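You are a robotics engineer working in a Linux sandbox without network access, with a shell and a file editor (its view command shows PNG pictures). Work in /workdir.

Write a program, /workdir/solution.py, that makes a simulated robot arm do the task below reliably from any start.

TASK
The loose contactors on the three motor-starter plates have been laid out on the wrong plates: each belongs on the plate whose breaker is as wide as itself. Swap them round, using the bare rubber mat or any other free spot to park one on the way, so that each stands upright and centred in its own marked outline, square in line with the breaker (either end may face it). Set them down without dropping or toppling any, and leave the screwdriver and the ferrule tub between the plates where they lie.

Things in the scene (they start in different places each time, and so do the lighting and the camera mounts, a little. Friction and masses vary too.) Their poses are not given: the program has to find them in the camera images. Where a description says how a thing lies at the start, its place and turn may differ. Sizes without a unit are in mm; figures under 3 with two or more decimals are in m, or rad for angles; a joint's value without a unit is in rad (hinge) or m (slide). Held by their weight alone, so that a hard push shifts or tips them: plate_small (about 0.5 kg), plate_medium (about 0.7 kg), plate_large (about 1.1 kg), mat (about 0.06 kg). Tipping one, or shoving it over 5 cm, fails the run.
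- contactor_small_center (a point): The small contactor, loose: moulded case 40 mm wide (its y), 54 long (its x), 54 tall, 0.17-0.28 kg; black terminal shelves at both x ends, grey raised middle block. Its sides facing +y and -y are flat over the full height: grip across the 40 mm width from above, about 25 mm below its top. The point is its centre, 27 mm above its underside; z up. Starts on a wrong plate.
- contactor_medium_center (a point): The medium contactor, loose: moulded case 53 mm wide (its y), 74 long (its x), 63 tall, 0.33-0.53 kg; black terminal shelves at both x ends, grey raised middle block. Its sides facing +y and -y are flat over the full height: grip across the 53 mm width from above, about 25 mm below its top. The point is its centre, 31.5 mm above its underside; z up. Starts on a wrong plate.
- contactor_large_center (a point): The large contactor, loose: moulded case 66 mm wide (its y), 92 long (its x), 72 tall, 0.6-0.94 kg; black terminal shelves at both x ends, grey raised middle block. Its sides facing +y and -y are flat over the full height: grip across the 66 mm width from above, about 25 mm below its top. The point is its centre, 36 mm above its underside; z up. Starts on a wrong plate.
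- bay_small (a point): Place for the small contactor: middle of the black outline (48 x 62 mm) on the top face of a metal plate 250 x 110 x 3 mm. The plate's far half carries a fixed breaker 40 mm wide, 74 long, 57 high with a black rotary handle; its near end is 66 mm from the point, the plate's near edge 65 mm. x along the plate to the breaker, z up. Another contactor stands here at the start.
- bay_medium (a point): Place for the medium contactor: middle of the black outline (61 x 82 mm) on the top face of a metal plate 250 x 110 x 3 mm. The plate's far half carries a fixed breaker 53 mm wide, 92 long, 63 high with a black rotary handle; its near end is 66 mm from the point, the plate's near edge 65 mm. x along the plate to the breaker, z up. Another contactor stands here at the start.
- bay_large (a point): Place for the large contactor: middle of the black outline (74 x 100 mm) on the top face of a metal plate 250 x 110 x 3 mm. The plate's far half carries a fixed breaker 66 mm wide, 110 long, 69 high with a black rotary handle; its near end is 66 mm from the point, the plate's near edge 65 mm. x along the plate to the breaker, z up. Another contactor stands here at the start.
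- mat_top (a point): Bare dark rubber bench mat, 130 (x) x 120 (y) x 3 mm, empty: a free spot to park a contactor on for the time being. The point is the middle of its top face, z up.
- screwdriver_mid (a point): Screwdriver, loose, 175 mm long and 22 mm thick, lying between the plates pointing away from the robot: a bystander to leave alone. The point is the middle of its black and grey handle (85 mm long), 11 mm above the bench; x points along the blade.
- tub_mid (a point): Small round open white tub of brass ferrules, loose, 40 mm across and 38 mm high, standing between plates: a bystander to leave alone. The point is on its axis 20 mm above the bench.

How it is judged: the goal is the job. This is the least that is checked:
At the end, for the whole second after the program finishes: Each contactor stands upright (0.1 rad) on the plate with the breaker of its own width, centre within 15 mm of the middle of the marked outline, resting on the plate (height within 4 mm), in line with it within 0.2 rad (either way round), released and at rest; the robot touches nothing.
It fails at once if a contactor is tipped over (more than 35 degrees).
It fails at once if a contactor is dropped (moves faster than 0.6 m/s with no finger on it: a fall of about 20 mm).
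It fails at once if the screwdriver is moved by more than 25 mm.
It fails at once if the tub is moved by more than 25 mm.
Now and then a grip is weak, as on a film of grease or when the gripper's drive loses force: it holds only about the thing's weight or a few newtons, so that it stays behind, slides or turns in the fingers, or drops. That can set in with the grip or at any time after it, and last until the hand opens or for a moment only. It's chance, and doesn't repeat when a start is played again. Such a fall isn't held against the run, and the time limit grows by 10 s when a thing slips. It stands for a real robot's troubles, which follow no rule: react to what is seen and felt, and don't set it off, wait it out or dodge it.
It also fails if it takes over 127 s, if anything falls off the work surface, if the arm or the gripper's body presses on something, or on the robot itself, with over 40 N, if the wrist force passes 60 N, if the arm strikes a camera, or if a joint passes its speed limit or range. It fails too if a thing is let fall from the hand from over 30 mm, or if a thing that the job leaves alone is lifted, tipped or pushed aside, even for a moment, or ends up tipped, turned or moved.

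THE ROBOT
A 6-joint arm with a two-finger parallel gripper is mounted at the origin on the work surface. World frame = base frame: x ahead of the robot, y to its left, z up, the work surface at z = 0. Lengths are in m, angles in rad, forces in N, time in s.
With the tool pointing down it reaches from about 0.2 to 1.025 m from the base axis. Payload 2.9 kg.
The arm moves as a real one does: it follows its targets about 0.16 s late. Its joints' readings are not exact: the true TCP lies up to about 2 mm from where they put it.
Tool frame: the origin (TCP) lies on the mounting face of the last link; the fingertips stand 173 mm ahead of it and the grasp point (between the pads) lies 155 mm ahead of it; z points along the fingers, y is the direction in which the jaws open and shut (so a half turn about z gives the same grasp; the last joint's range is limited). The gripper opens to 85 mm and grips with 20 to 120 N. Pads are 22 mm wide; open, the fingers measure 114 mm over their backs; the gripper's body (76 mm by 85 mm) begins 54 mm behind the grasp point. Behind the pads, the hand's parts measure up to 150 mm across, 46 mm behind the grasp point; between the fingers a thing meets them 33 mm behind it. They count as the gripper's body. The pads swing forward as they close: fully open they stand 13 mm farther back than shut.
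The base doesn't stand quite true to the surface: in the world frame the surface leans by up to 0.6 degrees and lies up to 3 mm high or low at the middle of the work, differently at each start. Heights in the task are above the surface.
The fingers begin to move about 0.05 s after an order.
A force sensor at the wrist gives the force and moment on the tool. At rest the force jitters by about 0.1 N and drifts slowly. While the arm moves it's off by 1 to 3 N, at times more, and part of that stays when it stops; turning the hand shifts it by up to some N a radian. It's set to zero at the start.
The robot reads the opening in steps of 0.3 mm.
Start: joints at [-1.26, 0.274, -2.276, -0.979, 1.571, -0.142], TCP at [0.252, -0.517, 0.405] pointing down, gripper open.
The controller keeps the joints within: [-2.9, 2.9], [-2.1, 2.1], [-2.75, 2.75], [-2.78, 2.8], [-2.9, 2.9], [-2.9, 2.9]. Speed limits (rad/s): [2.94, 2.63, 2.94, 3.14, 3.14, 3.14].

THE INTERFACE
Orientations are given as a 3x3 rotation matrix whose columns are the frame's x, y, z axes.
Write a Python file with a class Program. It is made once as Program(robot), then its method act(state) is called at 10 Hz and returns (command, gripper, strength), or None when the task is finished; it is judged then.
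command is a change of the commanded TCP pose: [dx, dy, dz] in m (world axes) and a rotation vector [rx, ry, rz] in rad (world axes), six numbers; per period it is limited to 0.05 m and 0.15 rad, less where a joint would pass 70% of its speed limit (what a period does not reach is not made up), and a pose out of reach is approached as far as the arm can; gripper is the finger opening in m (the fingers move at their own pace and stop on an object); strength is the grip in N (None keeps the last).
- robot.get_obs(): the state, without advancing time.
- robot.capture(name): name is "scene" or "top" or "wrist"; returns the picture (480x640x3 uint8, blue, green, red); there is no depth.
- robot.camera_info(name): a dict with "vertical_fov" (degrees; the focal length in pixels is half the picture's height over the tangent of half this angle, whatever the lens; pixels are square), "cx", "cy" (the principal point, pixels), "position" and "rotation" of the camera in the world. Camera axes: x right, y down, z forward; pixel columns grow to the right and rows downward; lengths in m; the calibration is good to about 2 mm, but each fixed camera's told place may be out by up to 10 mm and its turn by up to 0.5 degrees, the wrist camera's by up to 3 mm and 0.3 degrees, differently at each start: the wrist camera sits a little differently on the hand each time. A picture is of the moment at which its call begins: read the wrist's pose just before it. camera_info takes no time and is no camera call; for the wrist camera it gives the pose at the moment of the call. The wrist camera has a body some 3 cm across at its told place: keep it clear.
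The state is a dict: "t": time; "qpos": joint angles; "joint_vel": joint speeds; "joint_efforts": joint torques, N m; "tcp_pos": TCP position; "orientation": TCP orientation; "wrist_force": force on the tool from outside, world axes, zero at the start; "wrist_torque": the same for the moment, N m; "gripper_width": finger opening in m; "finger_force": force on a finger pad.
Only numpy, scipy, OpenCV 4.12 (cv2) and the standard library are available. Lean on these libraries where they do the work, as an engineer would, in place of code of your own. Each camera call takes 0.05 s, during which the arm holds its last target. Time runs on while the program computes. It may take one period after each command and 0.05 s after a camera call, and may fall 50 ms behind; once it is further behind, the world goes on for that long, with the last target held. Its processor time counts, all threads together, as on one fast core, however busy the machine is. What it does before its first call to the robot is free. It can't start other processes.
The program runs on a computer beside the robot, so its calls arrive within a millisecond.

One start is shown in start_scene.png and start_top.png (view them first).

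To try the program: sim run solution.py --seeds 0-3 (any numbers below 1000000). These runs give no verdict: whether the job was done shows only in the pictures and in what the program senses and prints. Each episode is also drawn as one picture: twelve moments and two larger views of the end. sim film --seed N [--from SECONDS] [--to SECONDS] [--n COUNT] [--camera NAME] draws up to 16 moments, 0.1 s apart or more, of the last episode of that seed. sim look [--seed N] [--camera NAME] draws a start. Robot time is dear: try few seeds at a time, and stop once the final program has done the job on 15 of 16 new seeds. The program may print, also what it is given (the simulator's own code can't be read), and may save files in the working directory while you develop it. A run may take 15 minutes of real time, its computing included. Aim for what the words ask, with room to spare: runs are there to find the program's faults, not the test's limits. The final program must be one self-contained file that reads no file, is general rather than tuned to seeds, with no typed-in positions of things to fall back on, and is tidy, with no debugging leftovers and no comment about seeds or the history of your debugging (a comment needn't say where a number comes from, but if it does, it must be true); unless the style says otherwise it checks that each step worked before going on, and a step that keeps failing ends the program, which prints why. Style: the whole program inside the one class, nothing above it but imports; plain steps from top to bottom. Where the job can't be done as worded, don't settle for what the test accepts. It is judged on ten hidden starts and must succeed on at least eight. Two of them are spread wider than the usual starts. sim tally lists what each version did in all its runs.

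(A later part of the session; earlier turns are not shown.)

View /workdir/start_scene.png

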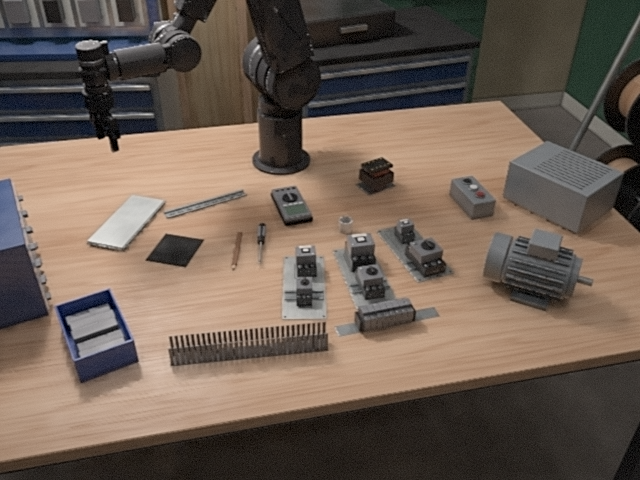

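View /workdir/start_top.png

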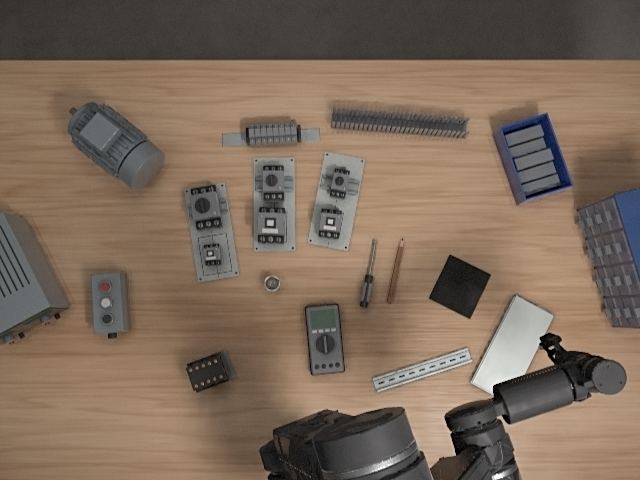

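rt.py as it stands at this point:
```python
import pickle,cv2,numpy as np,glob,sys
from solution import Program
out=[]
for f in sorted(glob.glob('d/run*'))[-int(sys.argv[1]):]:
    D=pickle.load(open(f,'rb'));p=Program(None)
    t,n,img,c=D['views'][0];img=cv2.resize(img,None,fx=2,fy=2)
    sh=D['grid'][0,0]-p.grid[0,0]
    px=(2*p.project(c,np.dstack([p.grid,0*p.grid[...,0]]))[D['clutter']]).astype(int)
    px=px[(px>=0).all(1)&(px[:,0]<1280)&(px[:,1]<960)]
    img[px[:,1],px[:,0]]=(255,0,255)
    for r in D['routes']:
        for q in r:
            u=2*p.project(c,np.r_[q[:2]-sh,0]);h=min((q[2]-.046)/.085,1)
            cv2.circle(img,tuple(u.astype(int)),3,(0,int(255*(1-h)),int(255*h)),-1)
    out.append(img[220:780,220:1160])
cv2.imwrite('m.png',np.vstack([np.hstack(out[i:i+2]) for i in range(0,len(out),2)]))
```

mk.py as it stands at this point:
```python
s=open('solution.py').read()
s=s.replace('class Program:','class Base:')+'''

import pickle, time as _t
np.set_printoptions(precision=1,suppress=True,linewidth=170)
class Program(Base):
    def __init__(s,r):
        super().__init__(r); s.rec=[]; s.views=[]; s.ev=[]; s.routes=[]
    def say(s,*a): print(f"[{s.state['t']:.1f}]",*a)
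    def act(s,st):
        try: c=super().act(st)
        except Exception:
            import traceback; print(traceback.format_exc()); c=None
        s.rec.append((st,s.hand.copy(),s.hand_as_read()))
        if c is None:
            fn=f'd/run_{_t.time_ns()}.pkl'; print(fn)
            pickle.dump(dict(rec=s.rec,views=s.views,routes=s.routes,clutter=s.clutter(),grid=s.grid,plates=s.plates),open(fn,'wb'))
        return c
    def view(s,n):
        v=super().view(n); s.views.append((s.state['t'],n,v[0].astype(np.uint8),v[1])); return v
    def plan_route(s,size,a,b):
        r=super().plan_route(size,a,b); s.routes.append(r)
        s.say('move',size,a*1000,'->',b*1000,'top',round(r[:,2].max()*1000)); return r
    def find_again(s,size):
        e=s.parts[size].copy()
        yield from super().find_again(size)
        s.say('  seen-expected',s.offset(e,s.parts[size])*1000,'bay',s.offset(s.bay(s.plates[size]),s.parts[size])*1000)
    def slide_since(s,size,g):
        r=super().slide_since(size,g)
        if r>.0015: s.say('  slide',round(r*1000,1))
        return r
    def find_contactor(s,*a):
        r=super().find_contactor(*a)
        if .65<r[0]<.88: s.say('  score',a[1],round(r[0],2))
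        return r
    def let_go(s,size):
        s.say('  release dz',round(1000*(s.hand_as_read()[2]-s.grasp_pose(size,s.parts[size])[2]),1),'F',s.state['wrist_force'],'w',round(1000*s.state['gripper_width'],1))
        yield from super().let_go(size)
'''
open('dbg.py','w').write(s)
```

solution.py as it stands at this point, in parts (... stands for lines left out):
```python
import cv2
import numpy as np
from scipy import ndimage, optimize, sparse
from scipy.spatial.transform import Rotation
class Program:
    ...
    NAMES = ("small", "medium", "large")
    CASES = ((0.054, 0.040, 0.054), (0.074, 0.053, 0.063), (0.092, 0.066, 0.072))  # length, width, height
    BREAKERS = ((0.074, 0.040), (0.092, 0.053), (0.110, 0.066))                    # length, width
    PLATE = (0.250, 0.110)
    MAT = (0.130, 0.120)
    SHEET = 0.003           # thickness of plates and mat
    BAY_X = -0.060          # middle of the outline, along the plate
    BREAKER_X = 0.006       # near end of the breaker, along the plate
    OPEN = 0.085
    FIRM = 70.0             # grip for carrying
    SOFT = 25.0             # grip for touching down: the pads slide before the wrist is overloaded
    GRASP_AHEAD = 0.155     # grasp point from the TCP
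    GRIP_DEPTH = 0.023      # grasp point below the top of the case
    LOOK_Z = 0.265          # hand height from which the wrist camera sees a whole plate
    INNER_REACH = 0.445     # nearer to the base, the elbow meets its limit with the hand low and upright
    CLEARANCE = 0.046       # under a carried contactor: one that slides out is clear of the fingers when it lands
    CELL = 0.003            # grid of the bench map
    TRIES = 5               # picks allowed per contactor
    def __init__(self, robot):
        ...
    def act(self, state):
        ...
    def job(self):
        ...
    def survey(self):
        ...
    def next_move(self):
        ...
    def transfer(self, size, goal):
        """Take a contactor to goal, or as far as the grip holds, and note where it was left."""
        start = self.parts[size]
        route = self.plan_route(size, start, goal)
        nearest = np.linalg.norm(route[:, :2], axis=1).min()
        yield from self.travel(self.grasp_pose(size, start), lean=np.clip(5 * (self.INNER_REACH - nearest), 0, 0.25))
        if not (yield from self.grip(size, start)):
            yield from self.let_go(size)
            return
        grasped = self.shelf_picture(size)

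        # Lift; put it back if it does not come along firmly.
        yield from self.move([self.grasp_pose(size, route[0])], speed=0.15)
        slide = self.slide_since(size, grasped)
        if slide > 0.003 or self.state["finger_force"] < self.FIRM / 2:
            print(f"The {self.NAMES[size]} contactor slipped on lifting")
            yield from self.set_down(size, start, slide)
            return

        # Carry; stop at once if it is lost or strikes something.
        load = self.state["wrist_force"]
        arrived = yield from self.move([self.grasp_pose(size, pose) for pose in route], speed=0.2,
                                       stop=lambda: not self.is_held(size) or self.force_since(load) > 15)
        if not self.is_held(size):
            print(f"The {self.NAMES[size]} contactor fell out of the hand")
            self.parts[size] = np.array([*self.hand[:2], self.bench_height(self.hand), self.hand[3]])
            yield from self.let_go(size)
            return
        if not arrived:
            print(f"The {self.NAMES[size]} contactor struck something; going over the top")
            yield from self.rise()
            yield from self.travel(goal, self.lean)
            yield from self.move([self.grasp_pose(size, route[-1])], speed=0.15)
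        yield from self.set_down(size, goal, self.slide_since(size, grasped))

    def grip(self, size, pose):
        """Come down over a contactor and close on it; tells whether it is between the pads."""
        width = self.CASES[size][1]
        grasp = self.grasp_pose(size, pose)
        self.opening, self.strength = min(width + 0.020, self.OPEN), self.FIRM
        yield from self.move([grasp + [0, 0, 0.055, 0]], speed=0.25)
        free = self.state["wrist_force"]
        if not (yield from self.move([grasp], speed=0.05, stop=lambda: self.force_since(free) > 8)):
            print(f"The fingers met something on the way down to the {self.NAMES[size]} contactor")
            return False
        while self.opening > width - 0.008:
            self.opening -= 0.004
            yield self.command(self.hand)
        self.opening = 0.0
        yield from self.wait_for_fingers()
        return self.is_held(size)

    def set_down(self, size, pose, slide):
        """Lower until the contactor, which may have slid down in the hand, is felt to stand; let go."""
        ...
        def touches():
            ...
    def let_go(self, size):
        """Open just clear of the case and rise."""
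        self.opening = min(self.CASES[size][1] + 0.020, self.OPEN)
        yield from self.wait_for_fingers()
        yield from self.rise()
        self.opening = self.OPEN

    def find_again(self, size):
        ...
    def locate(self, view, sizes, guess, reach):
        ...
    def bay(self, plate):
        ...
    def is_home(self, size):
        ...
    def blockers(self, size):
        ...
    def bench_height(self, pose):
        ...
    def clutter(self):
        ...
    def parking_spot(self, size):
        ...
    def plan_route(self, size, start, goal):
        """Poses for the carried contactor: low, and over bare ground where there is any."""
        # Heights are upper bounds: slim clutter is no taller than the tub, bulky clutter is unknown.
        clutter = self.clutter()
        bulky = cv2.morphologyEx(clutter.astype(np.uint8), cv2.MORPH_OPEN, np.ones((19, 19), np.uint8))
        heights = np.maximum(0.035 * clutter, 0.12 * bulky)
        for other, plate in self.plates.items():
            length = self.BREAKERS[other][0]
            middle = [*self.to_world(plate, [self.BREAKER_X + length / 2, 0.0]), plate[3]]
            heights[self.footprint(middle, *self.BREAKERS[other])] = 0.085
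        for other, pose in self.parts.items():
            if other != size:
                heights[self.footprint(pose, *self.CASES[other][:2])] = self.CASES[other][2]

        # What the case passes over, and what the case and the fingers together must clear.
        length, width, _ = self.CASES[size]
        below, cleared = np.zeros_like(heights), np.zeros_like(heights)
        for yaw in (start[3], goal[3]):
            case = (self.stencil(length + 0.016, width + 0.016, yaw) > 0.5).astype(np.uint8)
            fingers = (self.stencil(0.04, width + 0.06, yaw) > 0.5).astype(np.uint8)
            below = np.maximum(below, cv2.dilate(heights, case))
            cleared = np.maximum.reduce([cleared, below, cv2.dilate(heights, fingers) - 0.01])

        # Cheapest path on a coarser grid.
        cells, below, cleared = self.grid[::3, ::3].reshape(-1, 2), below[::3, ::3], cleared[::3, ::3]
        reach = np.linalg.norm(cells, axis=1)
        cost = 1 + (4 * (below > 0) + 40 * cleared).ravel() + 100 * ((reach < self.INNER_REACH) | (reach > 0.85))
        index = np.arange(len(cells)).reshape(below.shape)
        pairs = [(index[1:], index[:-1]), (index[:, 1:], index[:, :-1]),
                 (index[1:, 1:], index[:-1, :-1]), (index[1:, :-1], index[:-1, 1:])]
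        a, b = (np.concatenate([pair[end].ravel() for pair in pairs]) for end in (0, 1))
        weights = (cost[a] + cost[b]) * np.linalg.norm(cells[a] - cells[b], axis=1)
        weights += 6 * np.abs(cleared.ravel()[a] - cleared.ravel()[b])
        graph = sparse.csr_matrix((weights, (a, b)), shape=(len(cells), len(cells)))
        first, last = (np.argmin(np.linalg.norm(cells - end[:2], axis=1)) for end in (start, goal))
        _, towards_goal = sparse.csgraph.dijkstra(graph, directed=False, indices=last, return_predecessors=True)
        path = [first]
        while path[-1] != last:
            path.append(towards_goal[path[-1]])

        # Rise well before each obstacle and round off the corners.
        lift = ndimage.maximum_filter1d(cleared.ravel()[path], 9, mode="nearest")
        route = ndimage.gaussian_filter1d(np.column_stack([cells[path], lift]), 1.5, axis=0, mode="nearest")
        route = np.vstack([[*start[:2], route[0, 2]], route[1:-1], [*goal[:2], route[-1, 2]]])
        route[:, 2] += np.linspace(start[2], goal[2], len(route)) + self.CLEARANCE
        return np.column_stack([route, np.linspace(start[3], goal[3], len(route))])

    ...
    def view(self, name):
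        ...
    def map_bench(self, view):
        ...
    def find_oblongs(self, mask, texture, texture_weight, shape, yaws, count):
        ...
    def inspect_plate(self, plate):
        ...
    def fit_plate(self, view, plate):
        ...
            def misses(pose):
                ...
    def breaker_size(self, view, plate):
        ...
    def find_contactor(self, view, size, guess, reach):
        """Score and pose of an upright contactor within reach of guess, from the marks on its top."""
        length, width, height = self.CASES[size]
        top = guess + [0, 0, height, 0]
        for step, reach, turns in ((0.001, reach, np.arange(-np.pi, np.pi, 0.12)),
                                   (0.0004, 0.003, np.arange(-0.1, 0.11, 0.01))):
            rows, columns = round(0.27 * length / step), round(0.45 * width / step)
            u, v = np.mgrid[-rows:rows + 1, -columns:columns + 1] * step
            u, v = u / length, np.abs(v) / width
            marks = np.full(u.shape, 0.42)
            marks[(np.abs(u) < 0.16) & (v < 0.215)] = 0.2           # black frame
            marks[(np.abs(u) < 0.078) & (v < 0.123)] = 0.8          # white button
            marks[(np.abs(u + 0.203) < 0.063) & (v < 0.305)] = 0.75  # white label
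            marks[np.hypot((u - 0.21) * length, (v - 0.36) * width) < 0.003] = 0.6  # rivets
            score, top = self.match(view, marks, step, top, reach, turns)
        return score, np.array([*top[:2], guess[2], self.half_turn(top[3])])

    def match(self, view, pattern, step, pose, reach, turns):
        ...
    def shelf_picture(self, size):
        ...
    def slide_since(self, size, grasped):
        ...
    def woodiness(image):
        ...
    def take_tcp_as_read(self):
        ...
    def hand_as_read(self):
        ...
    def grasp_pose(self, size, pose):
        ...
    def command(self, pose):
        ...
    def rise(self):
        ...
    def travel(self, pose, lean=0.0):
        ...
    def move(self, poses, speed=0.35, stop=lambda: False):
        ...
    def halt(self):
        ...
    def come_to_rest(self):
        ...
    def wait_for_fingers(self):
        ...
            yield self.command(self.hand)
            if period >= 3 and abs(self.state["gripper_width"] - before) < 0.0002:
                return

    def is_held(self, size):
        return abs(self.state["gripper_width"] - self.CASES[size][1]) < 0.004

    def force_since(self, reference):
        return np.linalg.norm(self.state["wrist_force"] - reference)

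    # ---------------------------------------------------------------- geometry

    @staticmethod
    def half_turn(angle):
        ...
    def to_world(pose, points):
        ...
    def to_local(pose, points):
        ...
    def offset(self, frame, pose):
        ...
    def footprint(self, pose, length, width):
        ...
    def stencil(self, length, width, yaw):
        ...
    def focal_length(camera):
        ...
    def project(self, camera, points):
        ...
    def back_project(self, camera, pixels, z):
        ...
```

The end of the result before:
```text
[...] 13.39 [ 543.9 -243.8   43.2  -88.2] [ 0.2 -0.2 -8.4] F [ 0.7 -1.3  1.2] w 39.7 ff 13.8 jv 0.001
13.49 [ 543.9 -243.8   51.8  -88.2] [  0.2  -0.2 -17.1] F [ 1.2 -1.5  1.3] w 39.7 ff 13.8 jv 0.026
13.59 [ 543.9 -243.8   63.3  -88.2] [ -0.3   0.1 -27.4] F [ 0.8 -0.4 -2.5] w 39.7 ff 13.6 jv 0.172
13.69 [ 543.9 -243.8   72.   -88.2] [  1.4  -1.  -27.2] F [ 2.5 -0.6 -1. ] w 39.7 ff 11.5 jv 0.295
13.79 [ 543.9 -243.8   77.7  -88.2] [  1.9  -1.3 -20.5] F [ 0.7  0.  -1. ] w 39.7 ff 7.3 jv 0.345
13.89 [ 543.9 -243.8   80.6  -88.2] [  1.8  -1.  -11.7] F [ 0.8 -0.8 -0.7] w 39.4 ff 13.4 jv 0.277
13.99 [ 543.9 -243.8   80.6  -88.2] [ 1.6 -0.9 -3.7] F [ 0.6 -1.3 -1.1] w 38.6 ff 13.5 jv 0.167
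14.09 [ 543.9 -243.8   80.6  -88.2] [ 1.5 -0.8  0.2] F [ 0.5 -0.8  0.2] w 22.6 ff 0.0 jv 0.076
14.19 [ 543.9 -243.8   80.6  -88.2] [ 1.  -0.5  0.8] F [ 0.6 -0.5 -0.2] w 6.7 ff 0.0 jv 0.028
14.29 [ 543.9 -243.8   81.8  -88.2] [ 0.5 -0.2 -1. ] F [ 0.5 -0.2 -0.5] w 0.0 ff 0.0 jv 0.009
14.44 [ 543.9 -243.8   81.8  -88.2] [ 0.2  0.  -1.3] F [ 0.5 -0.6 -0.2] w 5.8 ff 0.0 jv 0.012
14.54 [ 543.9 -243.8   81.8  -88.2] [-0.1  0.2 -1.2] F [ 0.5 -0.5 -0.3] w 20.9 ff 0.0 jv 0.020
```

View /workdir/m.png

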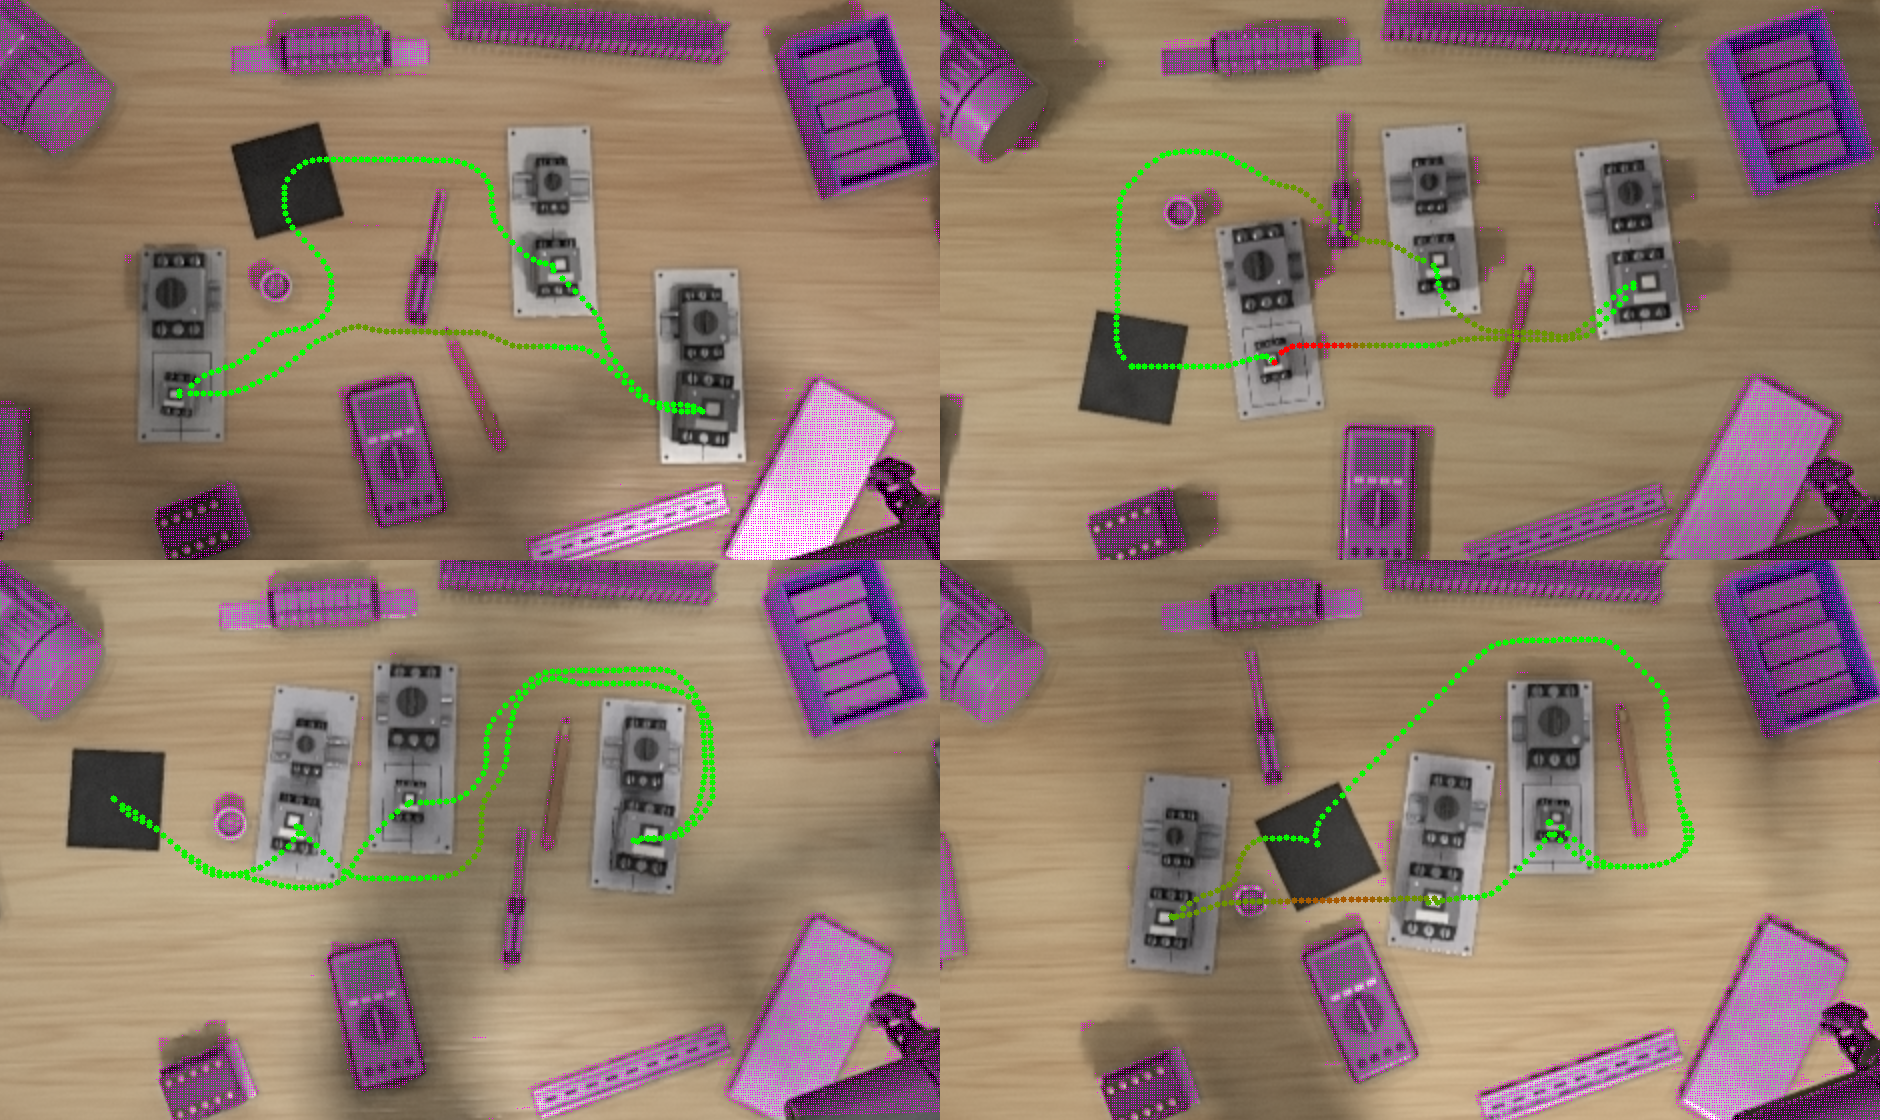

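```bash
cd /workdir; python3 - <<'E'
s=open('solution.py').read()
def rep(a,b):
    global s
    assert s.count(a)==1,(s.count(a),a)
    s=s.replace(a,b)
def between(a,b,new):
    global s
    i=s.index(a);j=s.index(b);s=s[:i]+new+s[j:]
rep("""        bulky = cv2.morphologyEx(clutter.astype(np.uint8), cv2.MORPH_OPEN, np.ones((19, 19), np.uint8))
""","""        filled = ndimage.binary_fill_holes(ndimage.binary_closing(clutter, np.ones((5, 5))))
        bulky = cv2.morphologyEx(filled.astype(np.uint8), cv2.MORPH_OPEN, np.ones((19, 19), np.uint8))
""")
rep("Heights are upper bounds: slim clutter is no taller than the tub, bulky clutter is unknown.","Slim clutter is taken to be as tall as the tub; bulky clutter is given a wide berth.")
rep("0.035 * clutter","0.038 * clutter")
between("        # What the case passes over","        # Cheapest path",'''        # What the case passes over, and how far it must rise for case, fingers and hand to clear it all.
        length, width, _ = self.CASES[size]

        def tallest_under(*shape):
            swept = np.maximum(self.stencil(*shape, start[3]), self.stencil(*shape, goal[3]))
            return cv2.dilate(heights, (swept > 0.5).astype(np.uint8))[::3, ::3].ravel()

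        below = tallest_under(length + 0.014, width + 0.016)
        cleared = np.maximum.reduce([below, tallest_under(0.04, width + 0.06) - 0.025,
                                     tallest_under(0.09, 0.17) - 0.085])

''')
between("        cells, below, cleared =","        pairs =",'''        coarse = self.grid[::3, ::3]
        cells = coarse.reshape(-1, 2)
        reach = np.linalg.norm(cells, axis=1)
        inner = min(self.INNER_REACH, np.hypot(*start[:2]) - 0.01, np.hypot(*goal[:2]) - 0.01)
        cost = 1 + 2.5 * (below > 0) + 40 * cleared + 100 * ((reach < inner) | (reach > 0.8))
        index = np.arange(len(cells)).reshape(coarse.shape[:2])
''')
rep("6 * np.abs(cleared.ravel()[a] - cleared.ravel()[b])","4 * np.abs(cleared[a] - cleared[b])")
rep("cleared.ravel()[path]","cleared[path]")
rep('''        yield from self.wait_for_fingers()
        return self.is_held(size)
''','''        yield from self.wait_for_fingers()
        if not self.is_firm(size):
            print(f"The grip on the {self.NAMES[size]} contactor is not firm")
        return self.is_firm(size)
''')
rep("tells whether it is between the pads","tells whether it is held firmly")
rep('''self.state["finger_force"] < self.FIRM / 2:''','not self.is_firm(size):')
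rep('''    def force_since''','''    def is_firm(self, size):
        return self.is_held(size) and self.state["finger_force"] > self.FIRM / 2

    def force_since''')
open('solution.py','w').write(s)
m=open('mk.py').read()
m=m.replace("fn=f'd/run","s.say('min ff carrying',s.weak)\n            fn=f'd/run").replace("s.routes=[]","s.routes=[]; s.weak=[]")
m=m.replace("        if c is None:","        if s.opening==0 and s.strength>50 and 0<st['finger_force']<50 and s.rec[-2][0]['finger_force']>2: s.weak.append((round(st['t'],1),round(st['finger_force'])))\n        if c is None:")
m=m.replace(".65<r[0]<.88",".7<r[0]<.85")
open('mk.py','w').write(m)
E
python3 mk.py; sim run dbg.py --seeds 204-209 | grep -v drawn; python3 rt.py 6
```

View /workdir/m.png

```text
seed 204: ran (77.32 s, 2.02 s of it while the program computed)
  peaks (forces smoothed over 0.04 s; joint_speed as a share of its limit): {'wrist_N': 29.49, 'joint_speed': 0.43}
  printed:
    [6.4] move 0 [ 383.6 -251.     2.   -72.4] -> [504.4 148.6   3.4 -72.4] top 87
    [20.7]   release dz 1.5 F [-7.2 -1.5 12.2] w 39.4
    [23.6]   seen-expected [0.6 0.4 8.4] bay [-133.7  187.9   45.9]
    [23.6] move 2 [ 415.5  329.6    4.2 -120.6] -> [ 385.6 -247.     2.   -90.8] top 112
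    [40.9]   release dz 2.1 F [-0.1  0.  -0.1] w 65.5
    [43.9]   seen-expected [0.  0.6 8.4] bay [0.  0.7 7.8]
    [43.9] move 1 [616.9 -49.9   2.3 -21.5] -> [ 418.9  326.9    4.2 -179. ] top 50
    [58.1]   release dz 0.5 F [-1.4 -0.7  3.4] w 52.2
    [61.1]   seen-expected [1.  1.  8.4] bay [1. 1. 8.]
    [61.1] move 0 [505.  148.9   3.4 -64. ] -> [ 617.3  -52.6    2.3 -109.9] top 49
    [72.8]   release dz 1.5 F [-1.6 -0.   6.5] w 39.4
    [75.8]   seen-expected [-1.   0.4 -1.6] bay [-1.1  0.5 -1.8]
    All three contactors stand in their outlines after 75.8 s
    [75.8] min ff carrying []
    d/run_1799226810259871702.pkl
seed 205: ran (85.13 s, 2.27 s of it while the program computed)
  peaks (forces smoothed over 0.04 s; joint_speed as a share of its limit): {'wrist_N': 30.64, 'joint_speed': 0.33}
  printed:
    [6.6] move 0 [ 427.  -402.7    2.9 -177.6] -> [ 626.1  152.5    3.5 -177.6] top 84
    The grip on the small contactor is not firm
    [14.6]   release dz 0.2 F [-0.1 -0.7  1.2] w 40.0
    [17.4]   seen-expected [0.6 1.  8.4] bay [ 144.2 -738.4  -41.2]
    [17.4] move 0 [ 427.7 -401.9    2.9 -169.2] -> [ 626.1  152.5    3.5 -169.2] top 84
    [31.6]   release dz 1.8 F [-9.1 -1.1 14.8] w 39.4
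    [34.4]   seen-expected [ 0.   1.  -1.6] bay [ 270.2 -162.2  -42.8]
    [34.4] move 2 [576.7 -87.6   3.6  -2.8] -> [ 425.7 -398.8    2.9 -166. ] top 87
    [46.9]   release dz 1.1 F [-1.4  1.9  3. ] w 65.2
    [49.8]   seen-expected [ 0.6  1.  -1.6] bay [ 0.6  1.  -1.6]
    [49.8] move 1 [ 374.5  352.6    3.6 -139.6] -> [574.  -86.2   3.6  38.8] top 88
    [65.1]   release dz 1.1 F [-1.9  1.   6.5] w 52.2
    [68.0]   seen-expected [ 0.4  1.  -1.6] bay [ 0.3  1.1 -2. ]
    [68.0] move 0 [ 626.3  153.5    3.5 -170.7] -> [ 379.   348.9    3.6 -128. ] top 63
    [80.5]   release dz 0.1 F [-2.8 -1.1 13.8] w 39.4
    [83.6]   seen-expected [ 0.4  1.4 -1.6] bay [ 0.4  1.5 -1.5]
    All three contactors stand in their outlines after 83.6 s
    [83.6] min ff carrying [(14.4, 12), (14.5, 11)]
    d/run_1799226812972798650.pkl
seed 206: ran (76.82 s, 2.17 s of it while the program computed)
  peaks (forces smoothed over 0.04 s; joint_speed as a share of its limit): {'wrist_N': 25.52, 'joint_speed': 0.36}
  printed:
    [3.1]   score 1 0.83
    [4.7]   score 0 0.83
    [6.2] move 0 [513.1 207.8   0.4 184.8] -> [ 465.5 -412.     0.2  184.8] top 46
    [21.1]   release dz 1.5 F [-5.8  9.3 15.2] w 39.4
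    [23.9]   seen-expected [-0.4 -0.4 -1.6] bay [ -10.  -376.2  251.9]
    [23.9] move 2 [387.1 374.6  -0.8 181.9] -> [515.6 212.1   0.4 146.4] top 84
    [37.5]   release dz 1.1 F [-1.8 -0.7  1.6] w 65.2
    [40.3]   score 2 0.78
    [41.8]   seen-expected [ 1.  -0.4 -1.6] bay [ 1.2 -0.4 -1.9]
    [41.8] move 1 [495.7 -39.9   0.5 -10.3] -> [384.8 374.2  -0.8 183.5] top 84
    [55.0]   release dz 1.4 F [-1.2 -0.8  1.1] w 52.2
    [57.9]   seen-expected [-0.  -0.4 -1.6] bay [ 0.1 -0.4 -1.3]
    [57.9] move 0 [ 465.2 -412.4    0.2  183.2] -> [501.  -37.8   0.5 -68.7] top 46
    [72.3]   release dz 0.3 F [-2.4  0.   9.1] w 39.4
    [75.3]   score 0 0.8
    [75.3]   seen-expected [ 0.2 -0.6 -1.6] bay [ 0.3 -0.6 -1.5]
    All three contactors stand in their outlines after 75.3 s
    [75.3] min ff carrying []
    d/run_1799226808158691507.pkl
seed 207: ran (68.07 s, 2.07 s of it while the program computed)
  peaks (forces smoothed over 0.04 s; joint_speed as a share of its limit): {'wrist_N': 32.06, 'joint_speed': 0.29}
  printed:
    [6.1] move 0 [ 482.   282.6    5.6 -192.2] -> [ 602.8 -256.     4.6 -192.2] top 89
    [17.5]   slide 5.4
    [19.9]   release dz 5.3 F [0.5 1.2 2.8] w 39.7
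    [22.6]   seen-expected [ 0.6  2.  -1.6] bay [  40.2 -131.5 -219.4]
    [22.6] move 2 [605.2  11.1   4.7 -82.2] -> [487.9 281.6   5.6 -90.6] top 89
    [35.0]   release dz 1.1 F [-2.1 -0.3  0.7] w 65.2
    [38.0]   seen-expected [ 1.   2.  -1.6] bay [ 0.9  1.9 -1.8]
    [38.0] move 1 [ 557.9 -123.8    4.5   14. ] -> [601.6  15.2   4.7  29.4] top 51
    [49.7]   release dz 0.6 F [-2.   0.7  5.3] w 52.2
    [52.5]   seen-expected [ 0.6  2.  -1.6] bay [ 0.6  2.  -1.7]
    [52.5] move 0 [ 603.9 -254.2    4.6 -193.8] -> [ 560.3 -123.7    4.5   25.6] top 51
    [63.5]   release dz 1.3 F [-2.6  1.2 11.8] w 39.4
    [66.5]   seen-expected [-0.4  2.  -1.6] bay [-0.4  2.  -2. ]
    All three contactors stand in their outlines after 66.5 s
    [66.5] min ff carrying [(14.0, 16)]
    d/run_1799226805693255534.pkl
seed 208: ran (77.73 s, 1.93 s of it while the program computed)
  peaks (forces smoothed over 0.04 s; joint_speed as a share of its limit): {'wrist_N': 33.51, 'joint_speed': 0.48}
  printed:
    [6.2] move 0 [ 345.  -254.6    4.1  283.4] -> [ 650.  -147.3    4.6  283.4] top 51
    [20.9]   release dz 0.7 F [-14.7   6.2  22.8] w 39.1
    [24.0]   seen-expected [ 1.6 -2.4 -1.6] bay [ 132.  -474.6  267.2]
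    [24.0] move 2 [469.4  -2.    4.5 189.6] -> [ 352.4 -255.     4.1  174.9] top 79
    [39.4]   release dz 0.8 F [ 0.7  1.2 -3.8] w 65.0
    [42.6]   seen-expected [ 0.4 -2.  -1.6] bay [ 0.3 -2.1 -2.3]
    [42.6] move 1 [512.3 328.9   6.1 103. ] -> [468.1   2.9   4.5 161.2] top 52
    [55.8]   release dz 1.1 F [-1.7  0.7  6.5] w 52.2
    [58.8]   seen-expected [ 0.6 -2.  -1.6] bay [ 0.5 -2.  -1.6]
    [58.8] move 0 [ 652.2 -149.2    4.6  281.8] -> [513.3 323.4   6.1  14.6] top 87
    [70.7]   slide 2.2
    [73.3]   release dz 1.8 F [-2.1 -0.7 11.1] w 39.4
    [76.2]   seen-expected [-0.  -1.6 -1.6] bay [-0.1 -1.6 -1.6]
    All three contactors stand in their outlines after 76.2 s
    [76.2] min ff carrying []
    d/run_1799226853394574200.pkl
seed 209: ran (75.23 s, 2.02 s of it while the program computed)
  peaks (forces smoothed over 0.04 s; joint_speed as a share of its limit): {'wrist_N': 25.36, 'joint_speed': 0.41}
  printed:
    [5.8] move 0 [ 404.  -247.3    6.8   91.6] -> [562.  391.2   4.9  91.6] top 115
    [21.1]   release dz 1.2 F [-11.2  -6.5  15.4] w 39.4
    [23.9]   seen-expected [ 1.  -0.  -1.6] bay [-34.  440.3 287.4]
    [23.9] move 2 [592.5 200.7   4.5 234.2] -> [ 411.6 -247.4    6.8   83.2] top 90
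    [39.1]   release dz 0.5 F [-3.6  1.9  6.7] w 65.2
    [42.1]   seen-expected [ 0.   0.4 -1.6] bay [ 0.1  0.4 -1.3]
    [42.1] move 1 [ 505.   -43.2    5.4 -139. ] -> [589.6 198.5   4.5 175.8] top 89
    [54.2]   release dz 1.3 F [-4.  -1.4  8.6] w 52.2
    [57.2]   seen-expected [ 0.6  0.6 -1.6] bay [ 0.7  0.6 -2. ]
    [57.2] move 0 [563.  391.3   4.9  90. ] -> [ 510.   -47.1    5.4 -197.4] top 89
    [70.5]   release dz 1.0 F [-1.7  0.2  3.5] w 39.7
    [73.7]   seen-expected [-1.   0.6  8.4] bay [-0.9  0.6  8.3]
    All three contactors stand in their outlines after 73.7 s
    [73.7] min ff carrying []
    d/run_1799226855482322566.pkl
6 run
```

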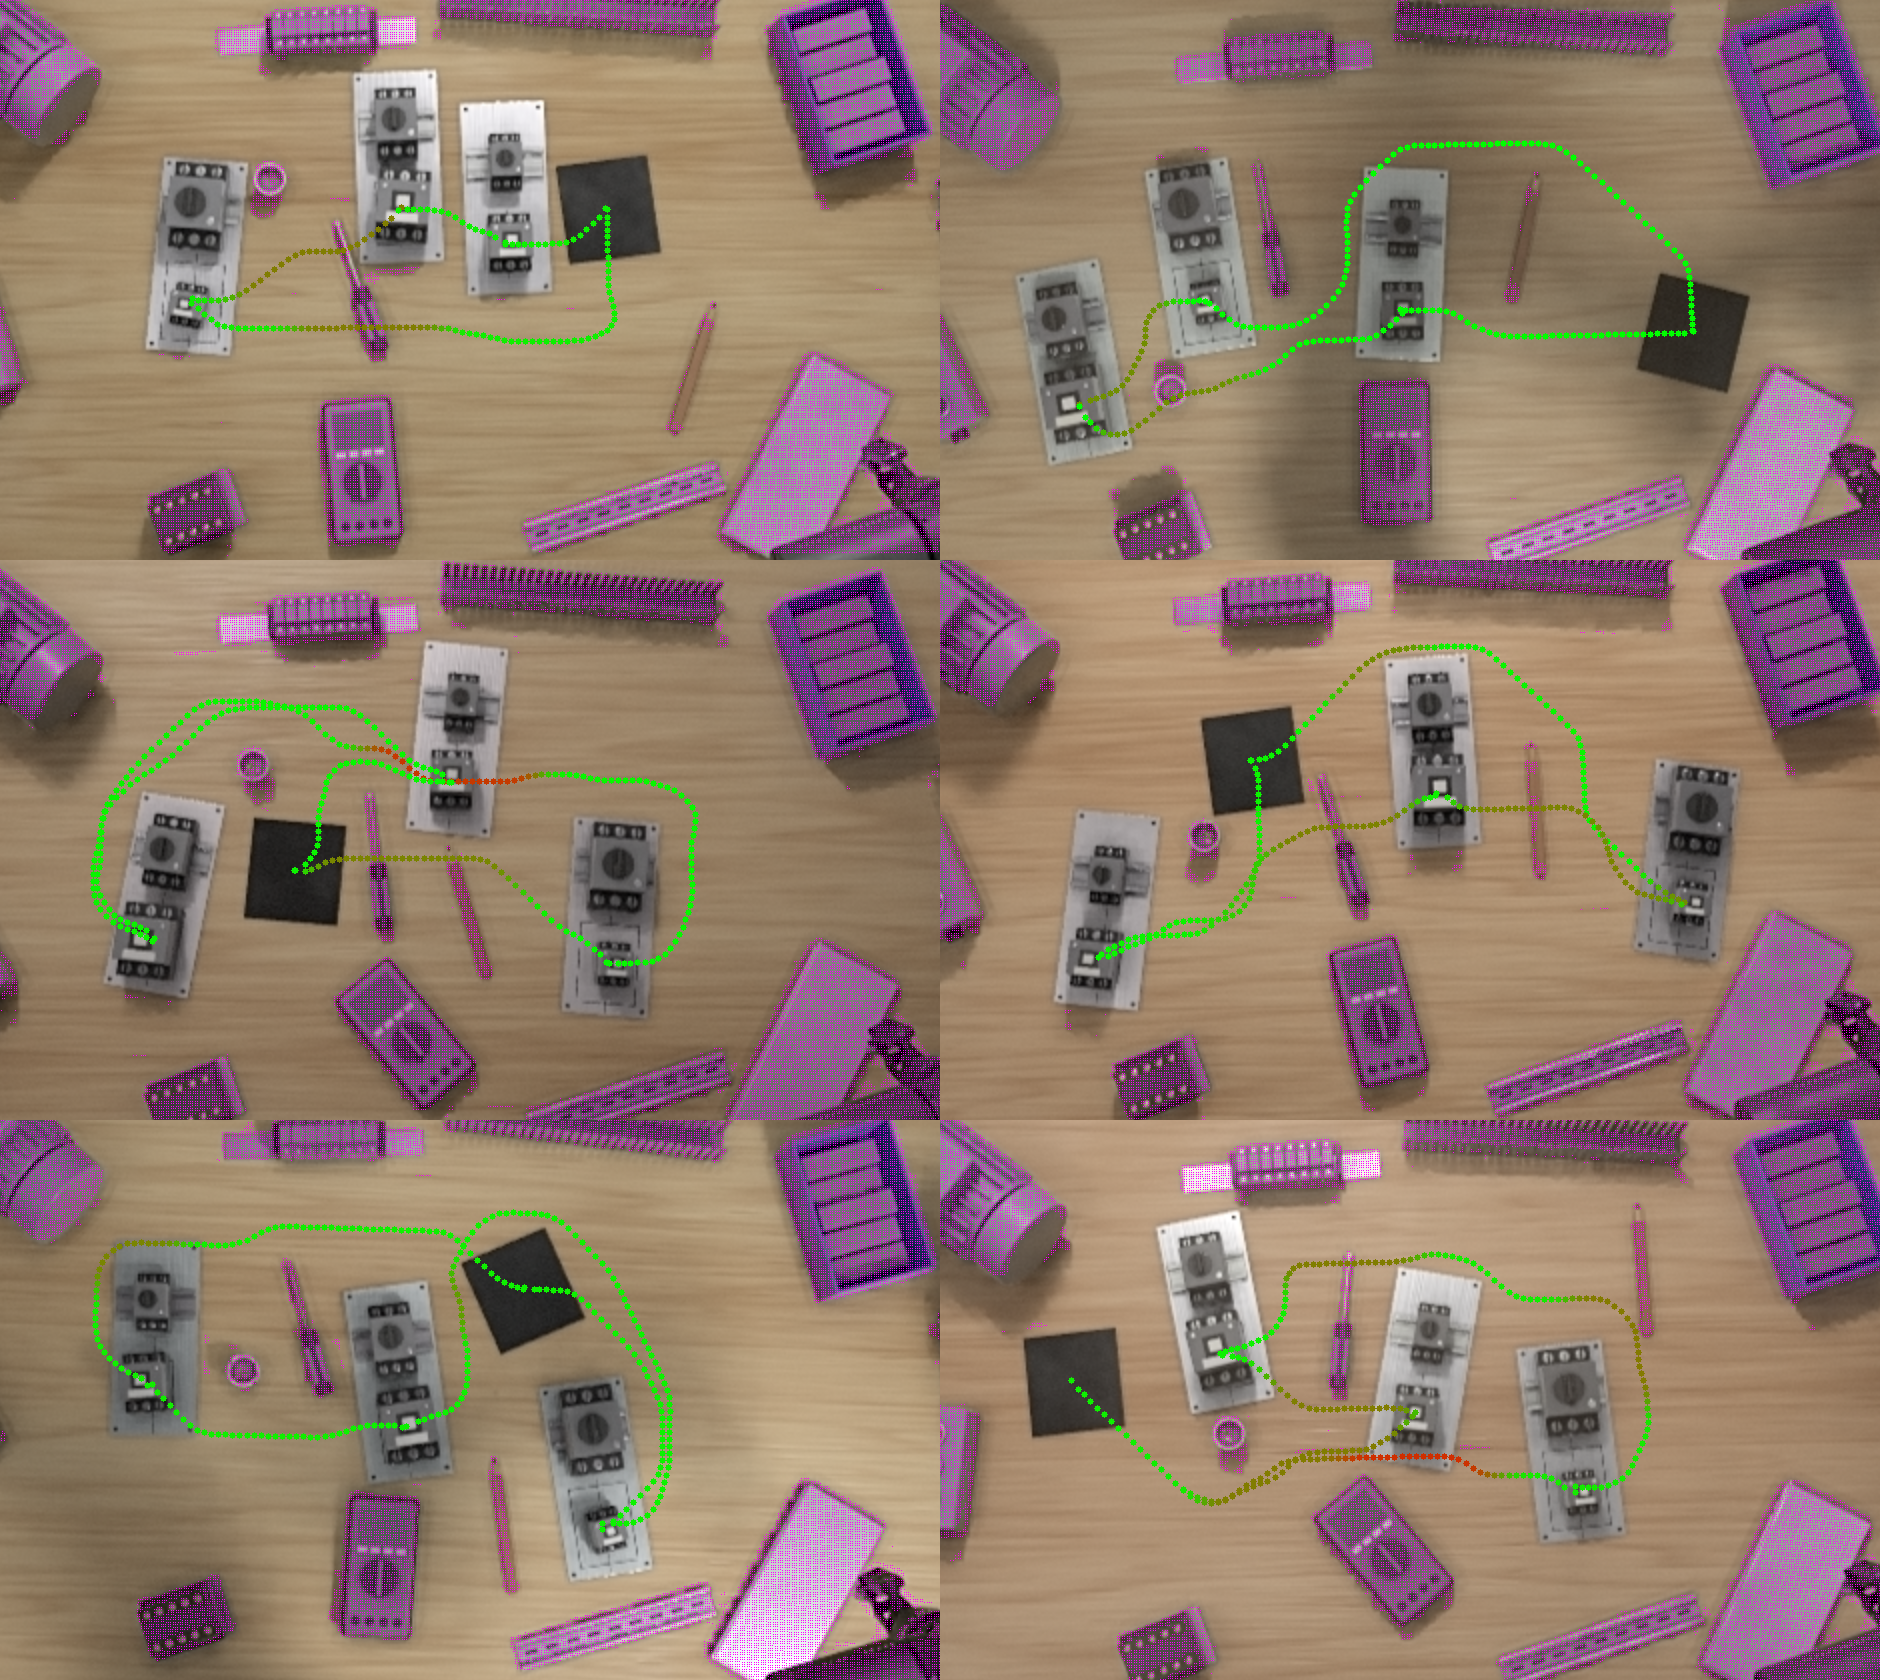

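```bash
cd /workdir; cat > o4.py <<'E'
import pickle,cv2,numpy as np,glob
from solution import Program
out=[]
for f in ('d/run_1799226808158691507.pkl','d/run_1799226694781814205.pkl'):
    D=pickle.load(open(f,'rb'))
    for i in (1,2,3,11): out.append(cv2.resize(D['views'][i][2][190:370,220:400],None,fx=2.5,fy=2.5,interpolation=cv2.INTER_CUBIC))
cv2.imwrite('m.png',np.vstack([np.hstack(out[:4]),np.hstack(out[4:])]))
E
python3 o4.py
```

View /workdir/m.png

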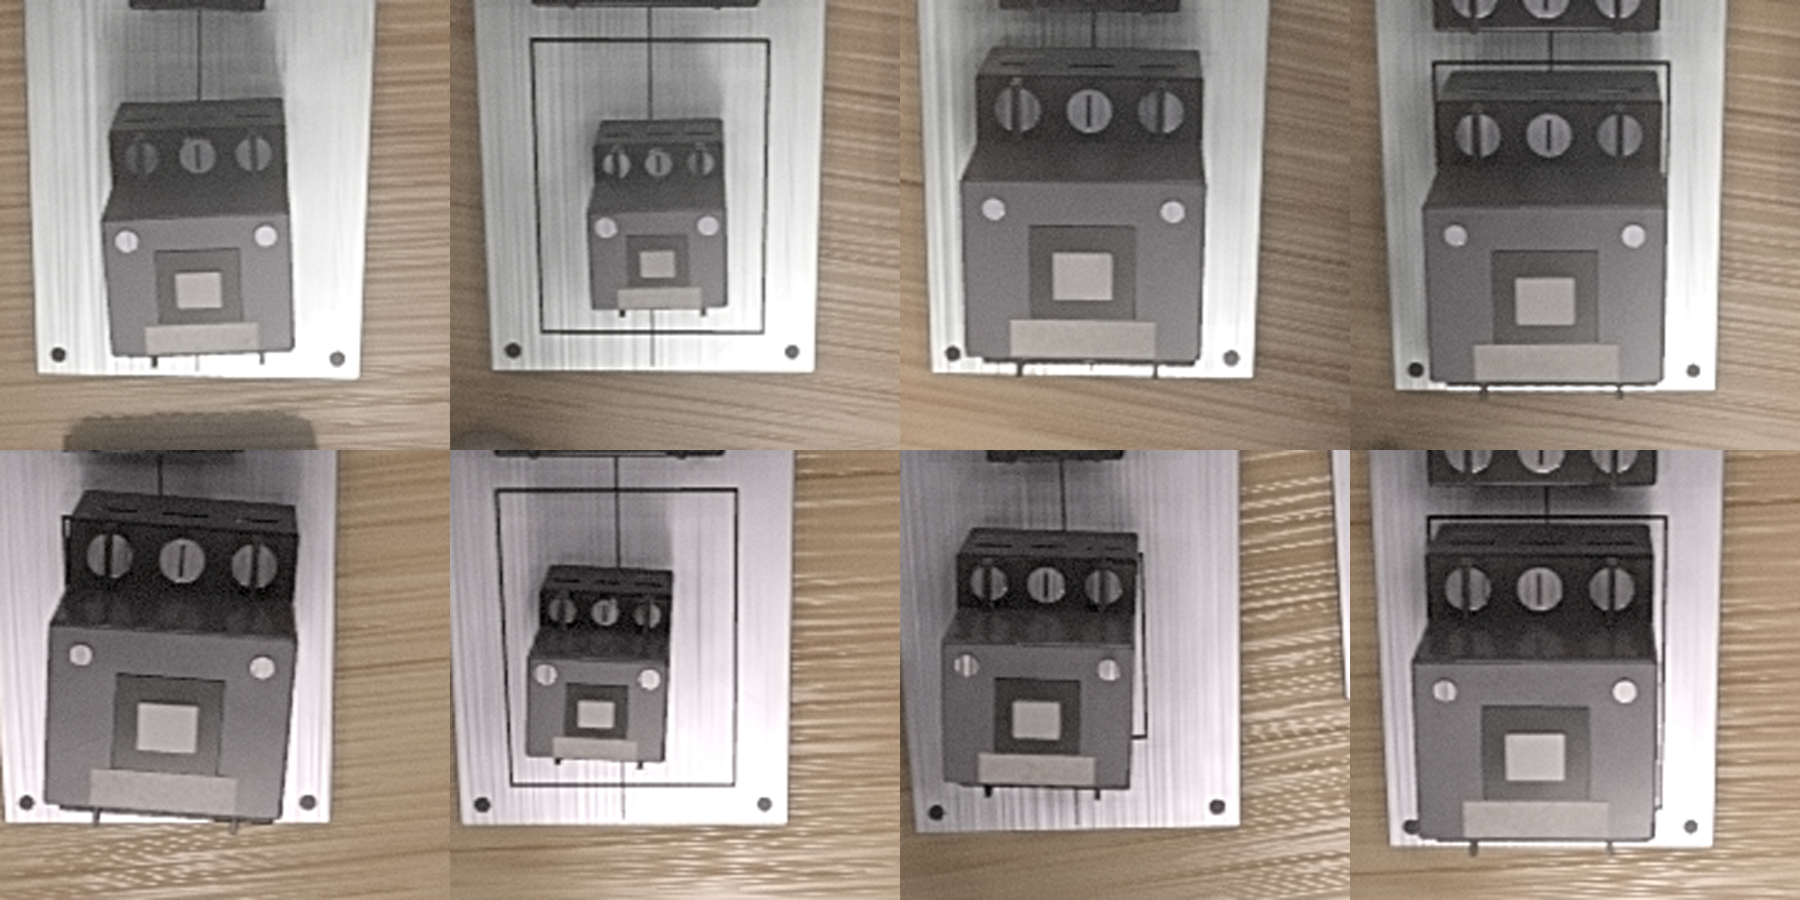

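```bash
cd /workdir; cat > o5.py <<'E'
import pickle,cv2,numpy as np,glob
src=open('solution.py').read()
V=[]
for f in sorted(glob.glob('d/run*'))[1:]:
    D=pickle.load(open(f,'rb'))
    for t,n,img,c in D['views']:
        if n=='wrist' and c['position'][2]>.37:
            for k,pl in D['plates'].items():
                if np.hypot(*(pl[:2]+.081*np.array([np.cos(pl[3]),np.sin(pl[3])])-c['position'][:2]))<.045: V.append(((img.astype(np.float32),c),pl,k))
print(len(V))
for fr,la,ri in ((.2,.75,.6),(.24,.7,.8),(.27,.66,.9)):
    ns={};exec(src.replace('= 0.2    ',f'= {fr}    ').replace('= 0.75  #',f'= {la}  #').replace('= 0.6  # riv',f'= {ri}  # riv'),ns)
    p=ns['Program'](None)
    S=np.sort([[p.find_contactor(v,k,p.bay(pl),.03)[0] for k in range(3)] for v,pl,_ in V],1)
    print(fr,la,ri,np.sort(S[:,2])[:6].round(2),np.median(S[:,2]).round(2),S[:,1].max().round(2),(S[:,2]-S[:,1]).min().round(2))
m=p.match;R=[]
for v,pl,k in V:
    sc=[];p.match=lambda *a:(sc.append(m(*a)[0]),m(*a))[1]
    b=p.breaker_size(v,pl);R.append(sc[k]-max(sc[j] for j in range(3) if j!=k))
print('breaker margins',np.sort(R)[:8].round(2))
E
python3 o5.py
```

```text
72
0.2 0.75 0.6 [0.78 0.81 0.82 0.83 0.83 0.84] 0.96 0.66 0.17
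0.24 0.7 0.8 [0.79 0.83 0.84 0.86 0.86 0.86] 0.92 0.63 0.22
0.27 0.66 0.9 [0.75 0.79 0.79 0.8  0.8  0.81] 0.88 0.61 0.24
breaker margins [0.1  0.13 0.16 0.17 0.17 0.17 0.18 0.18]
```

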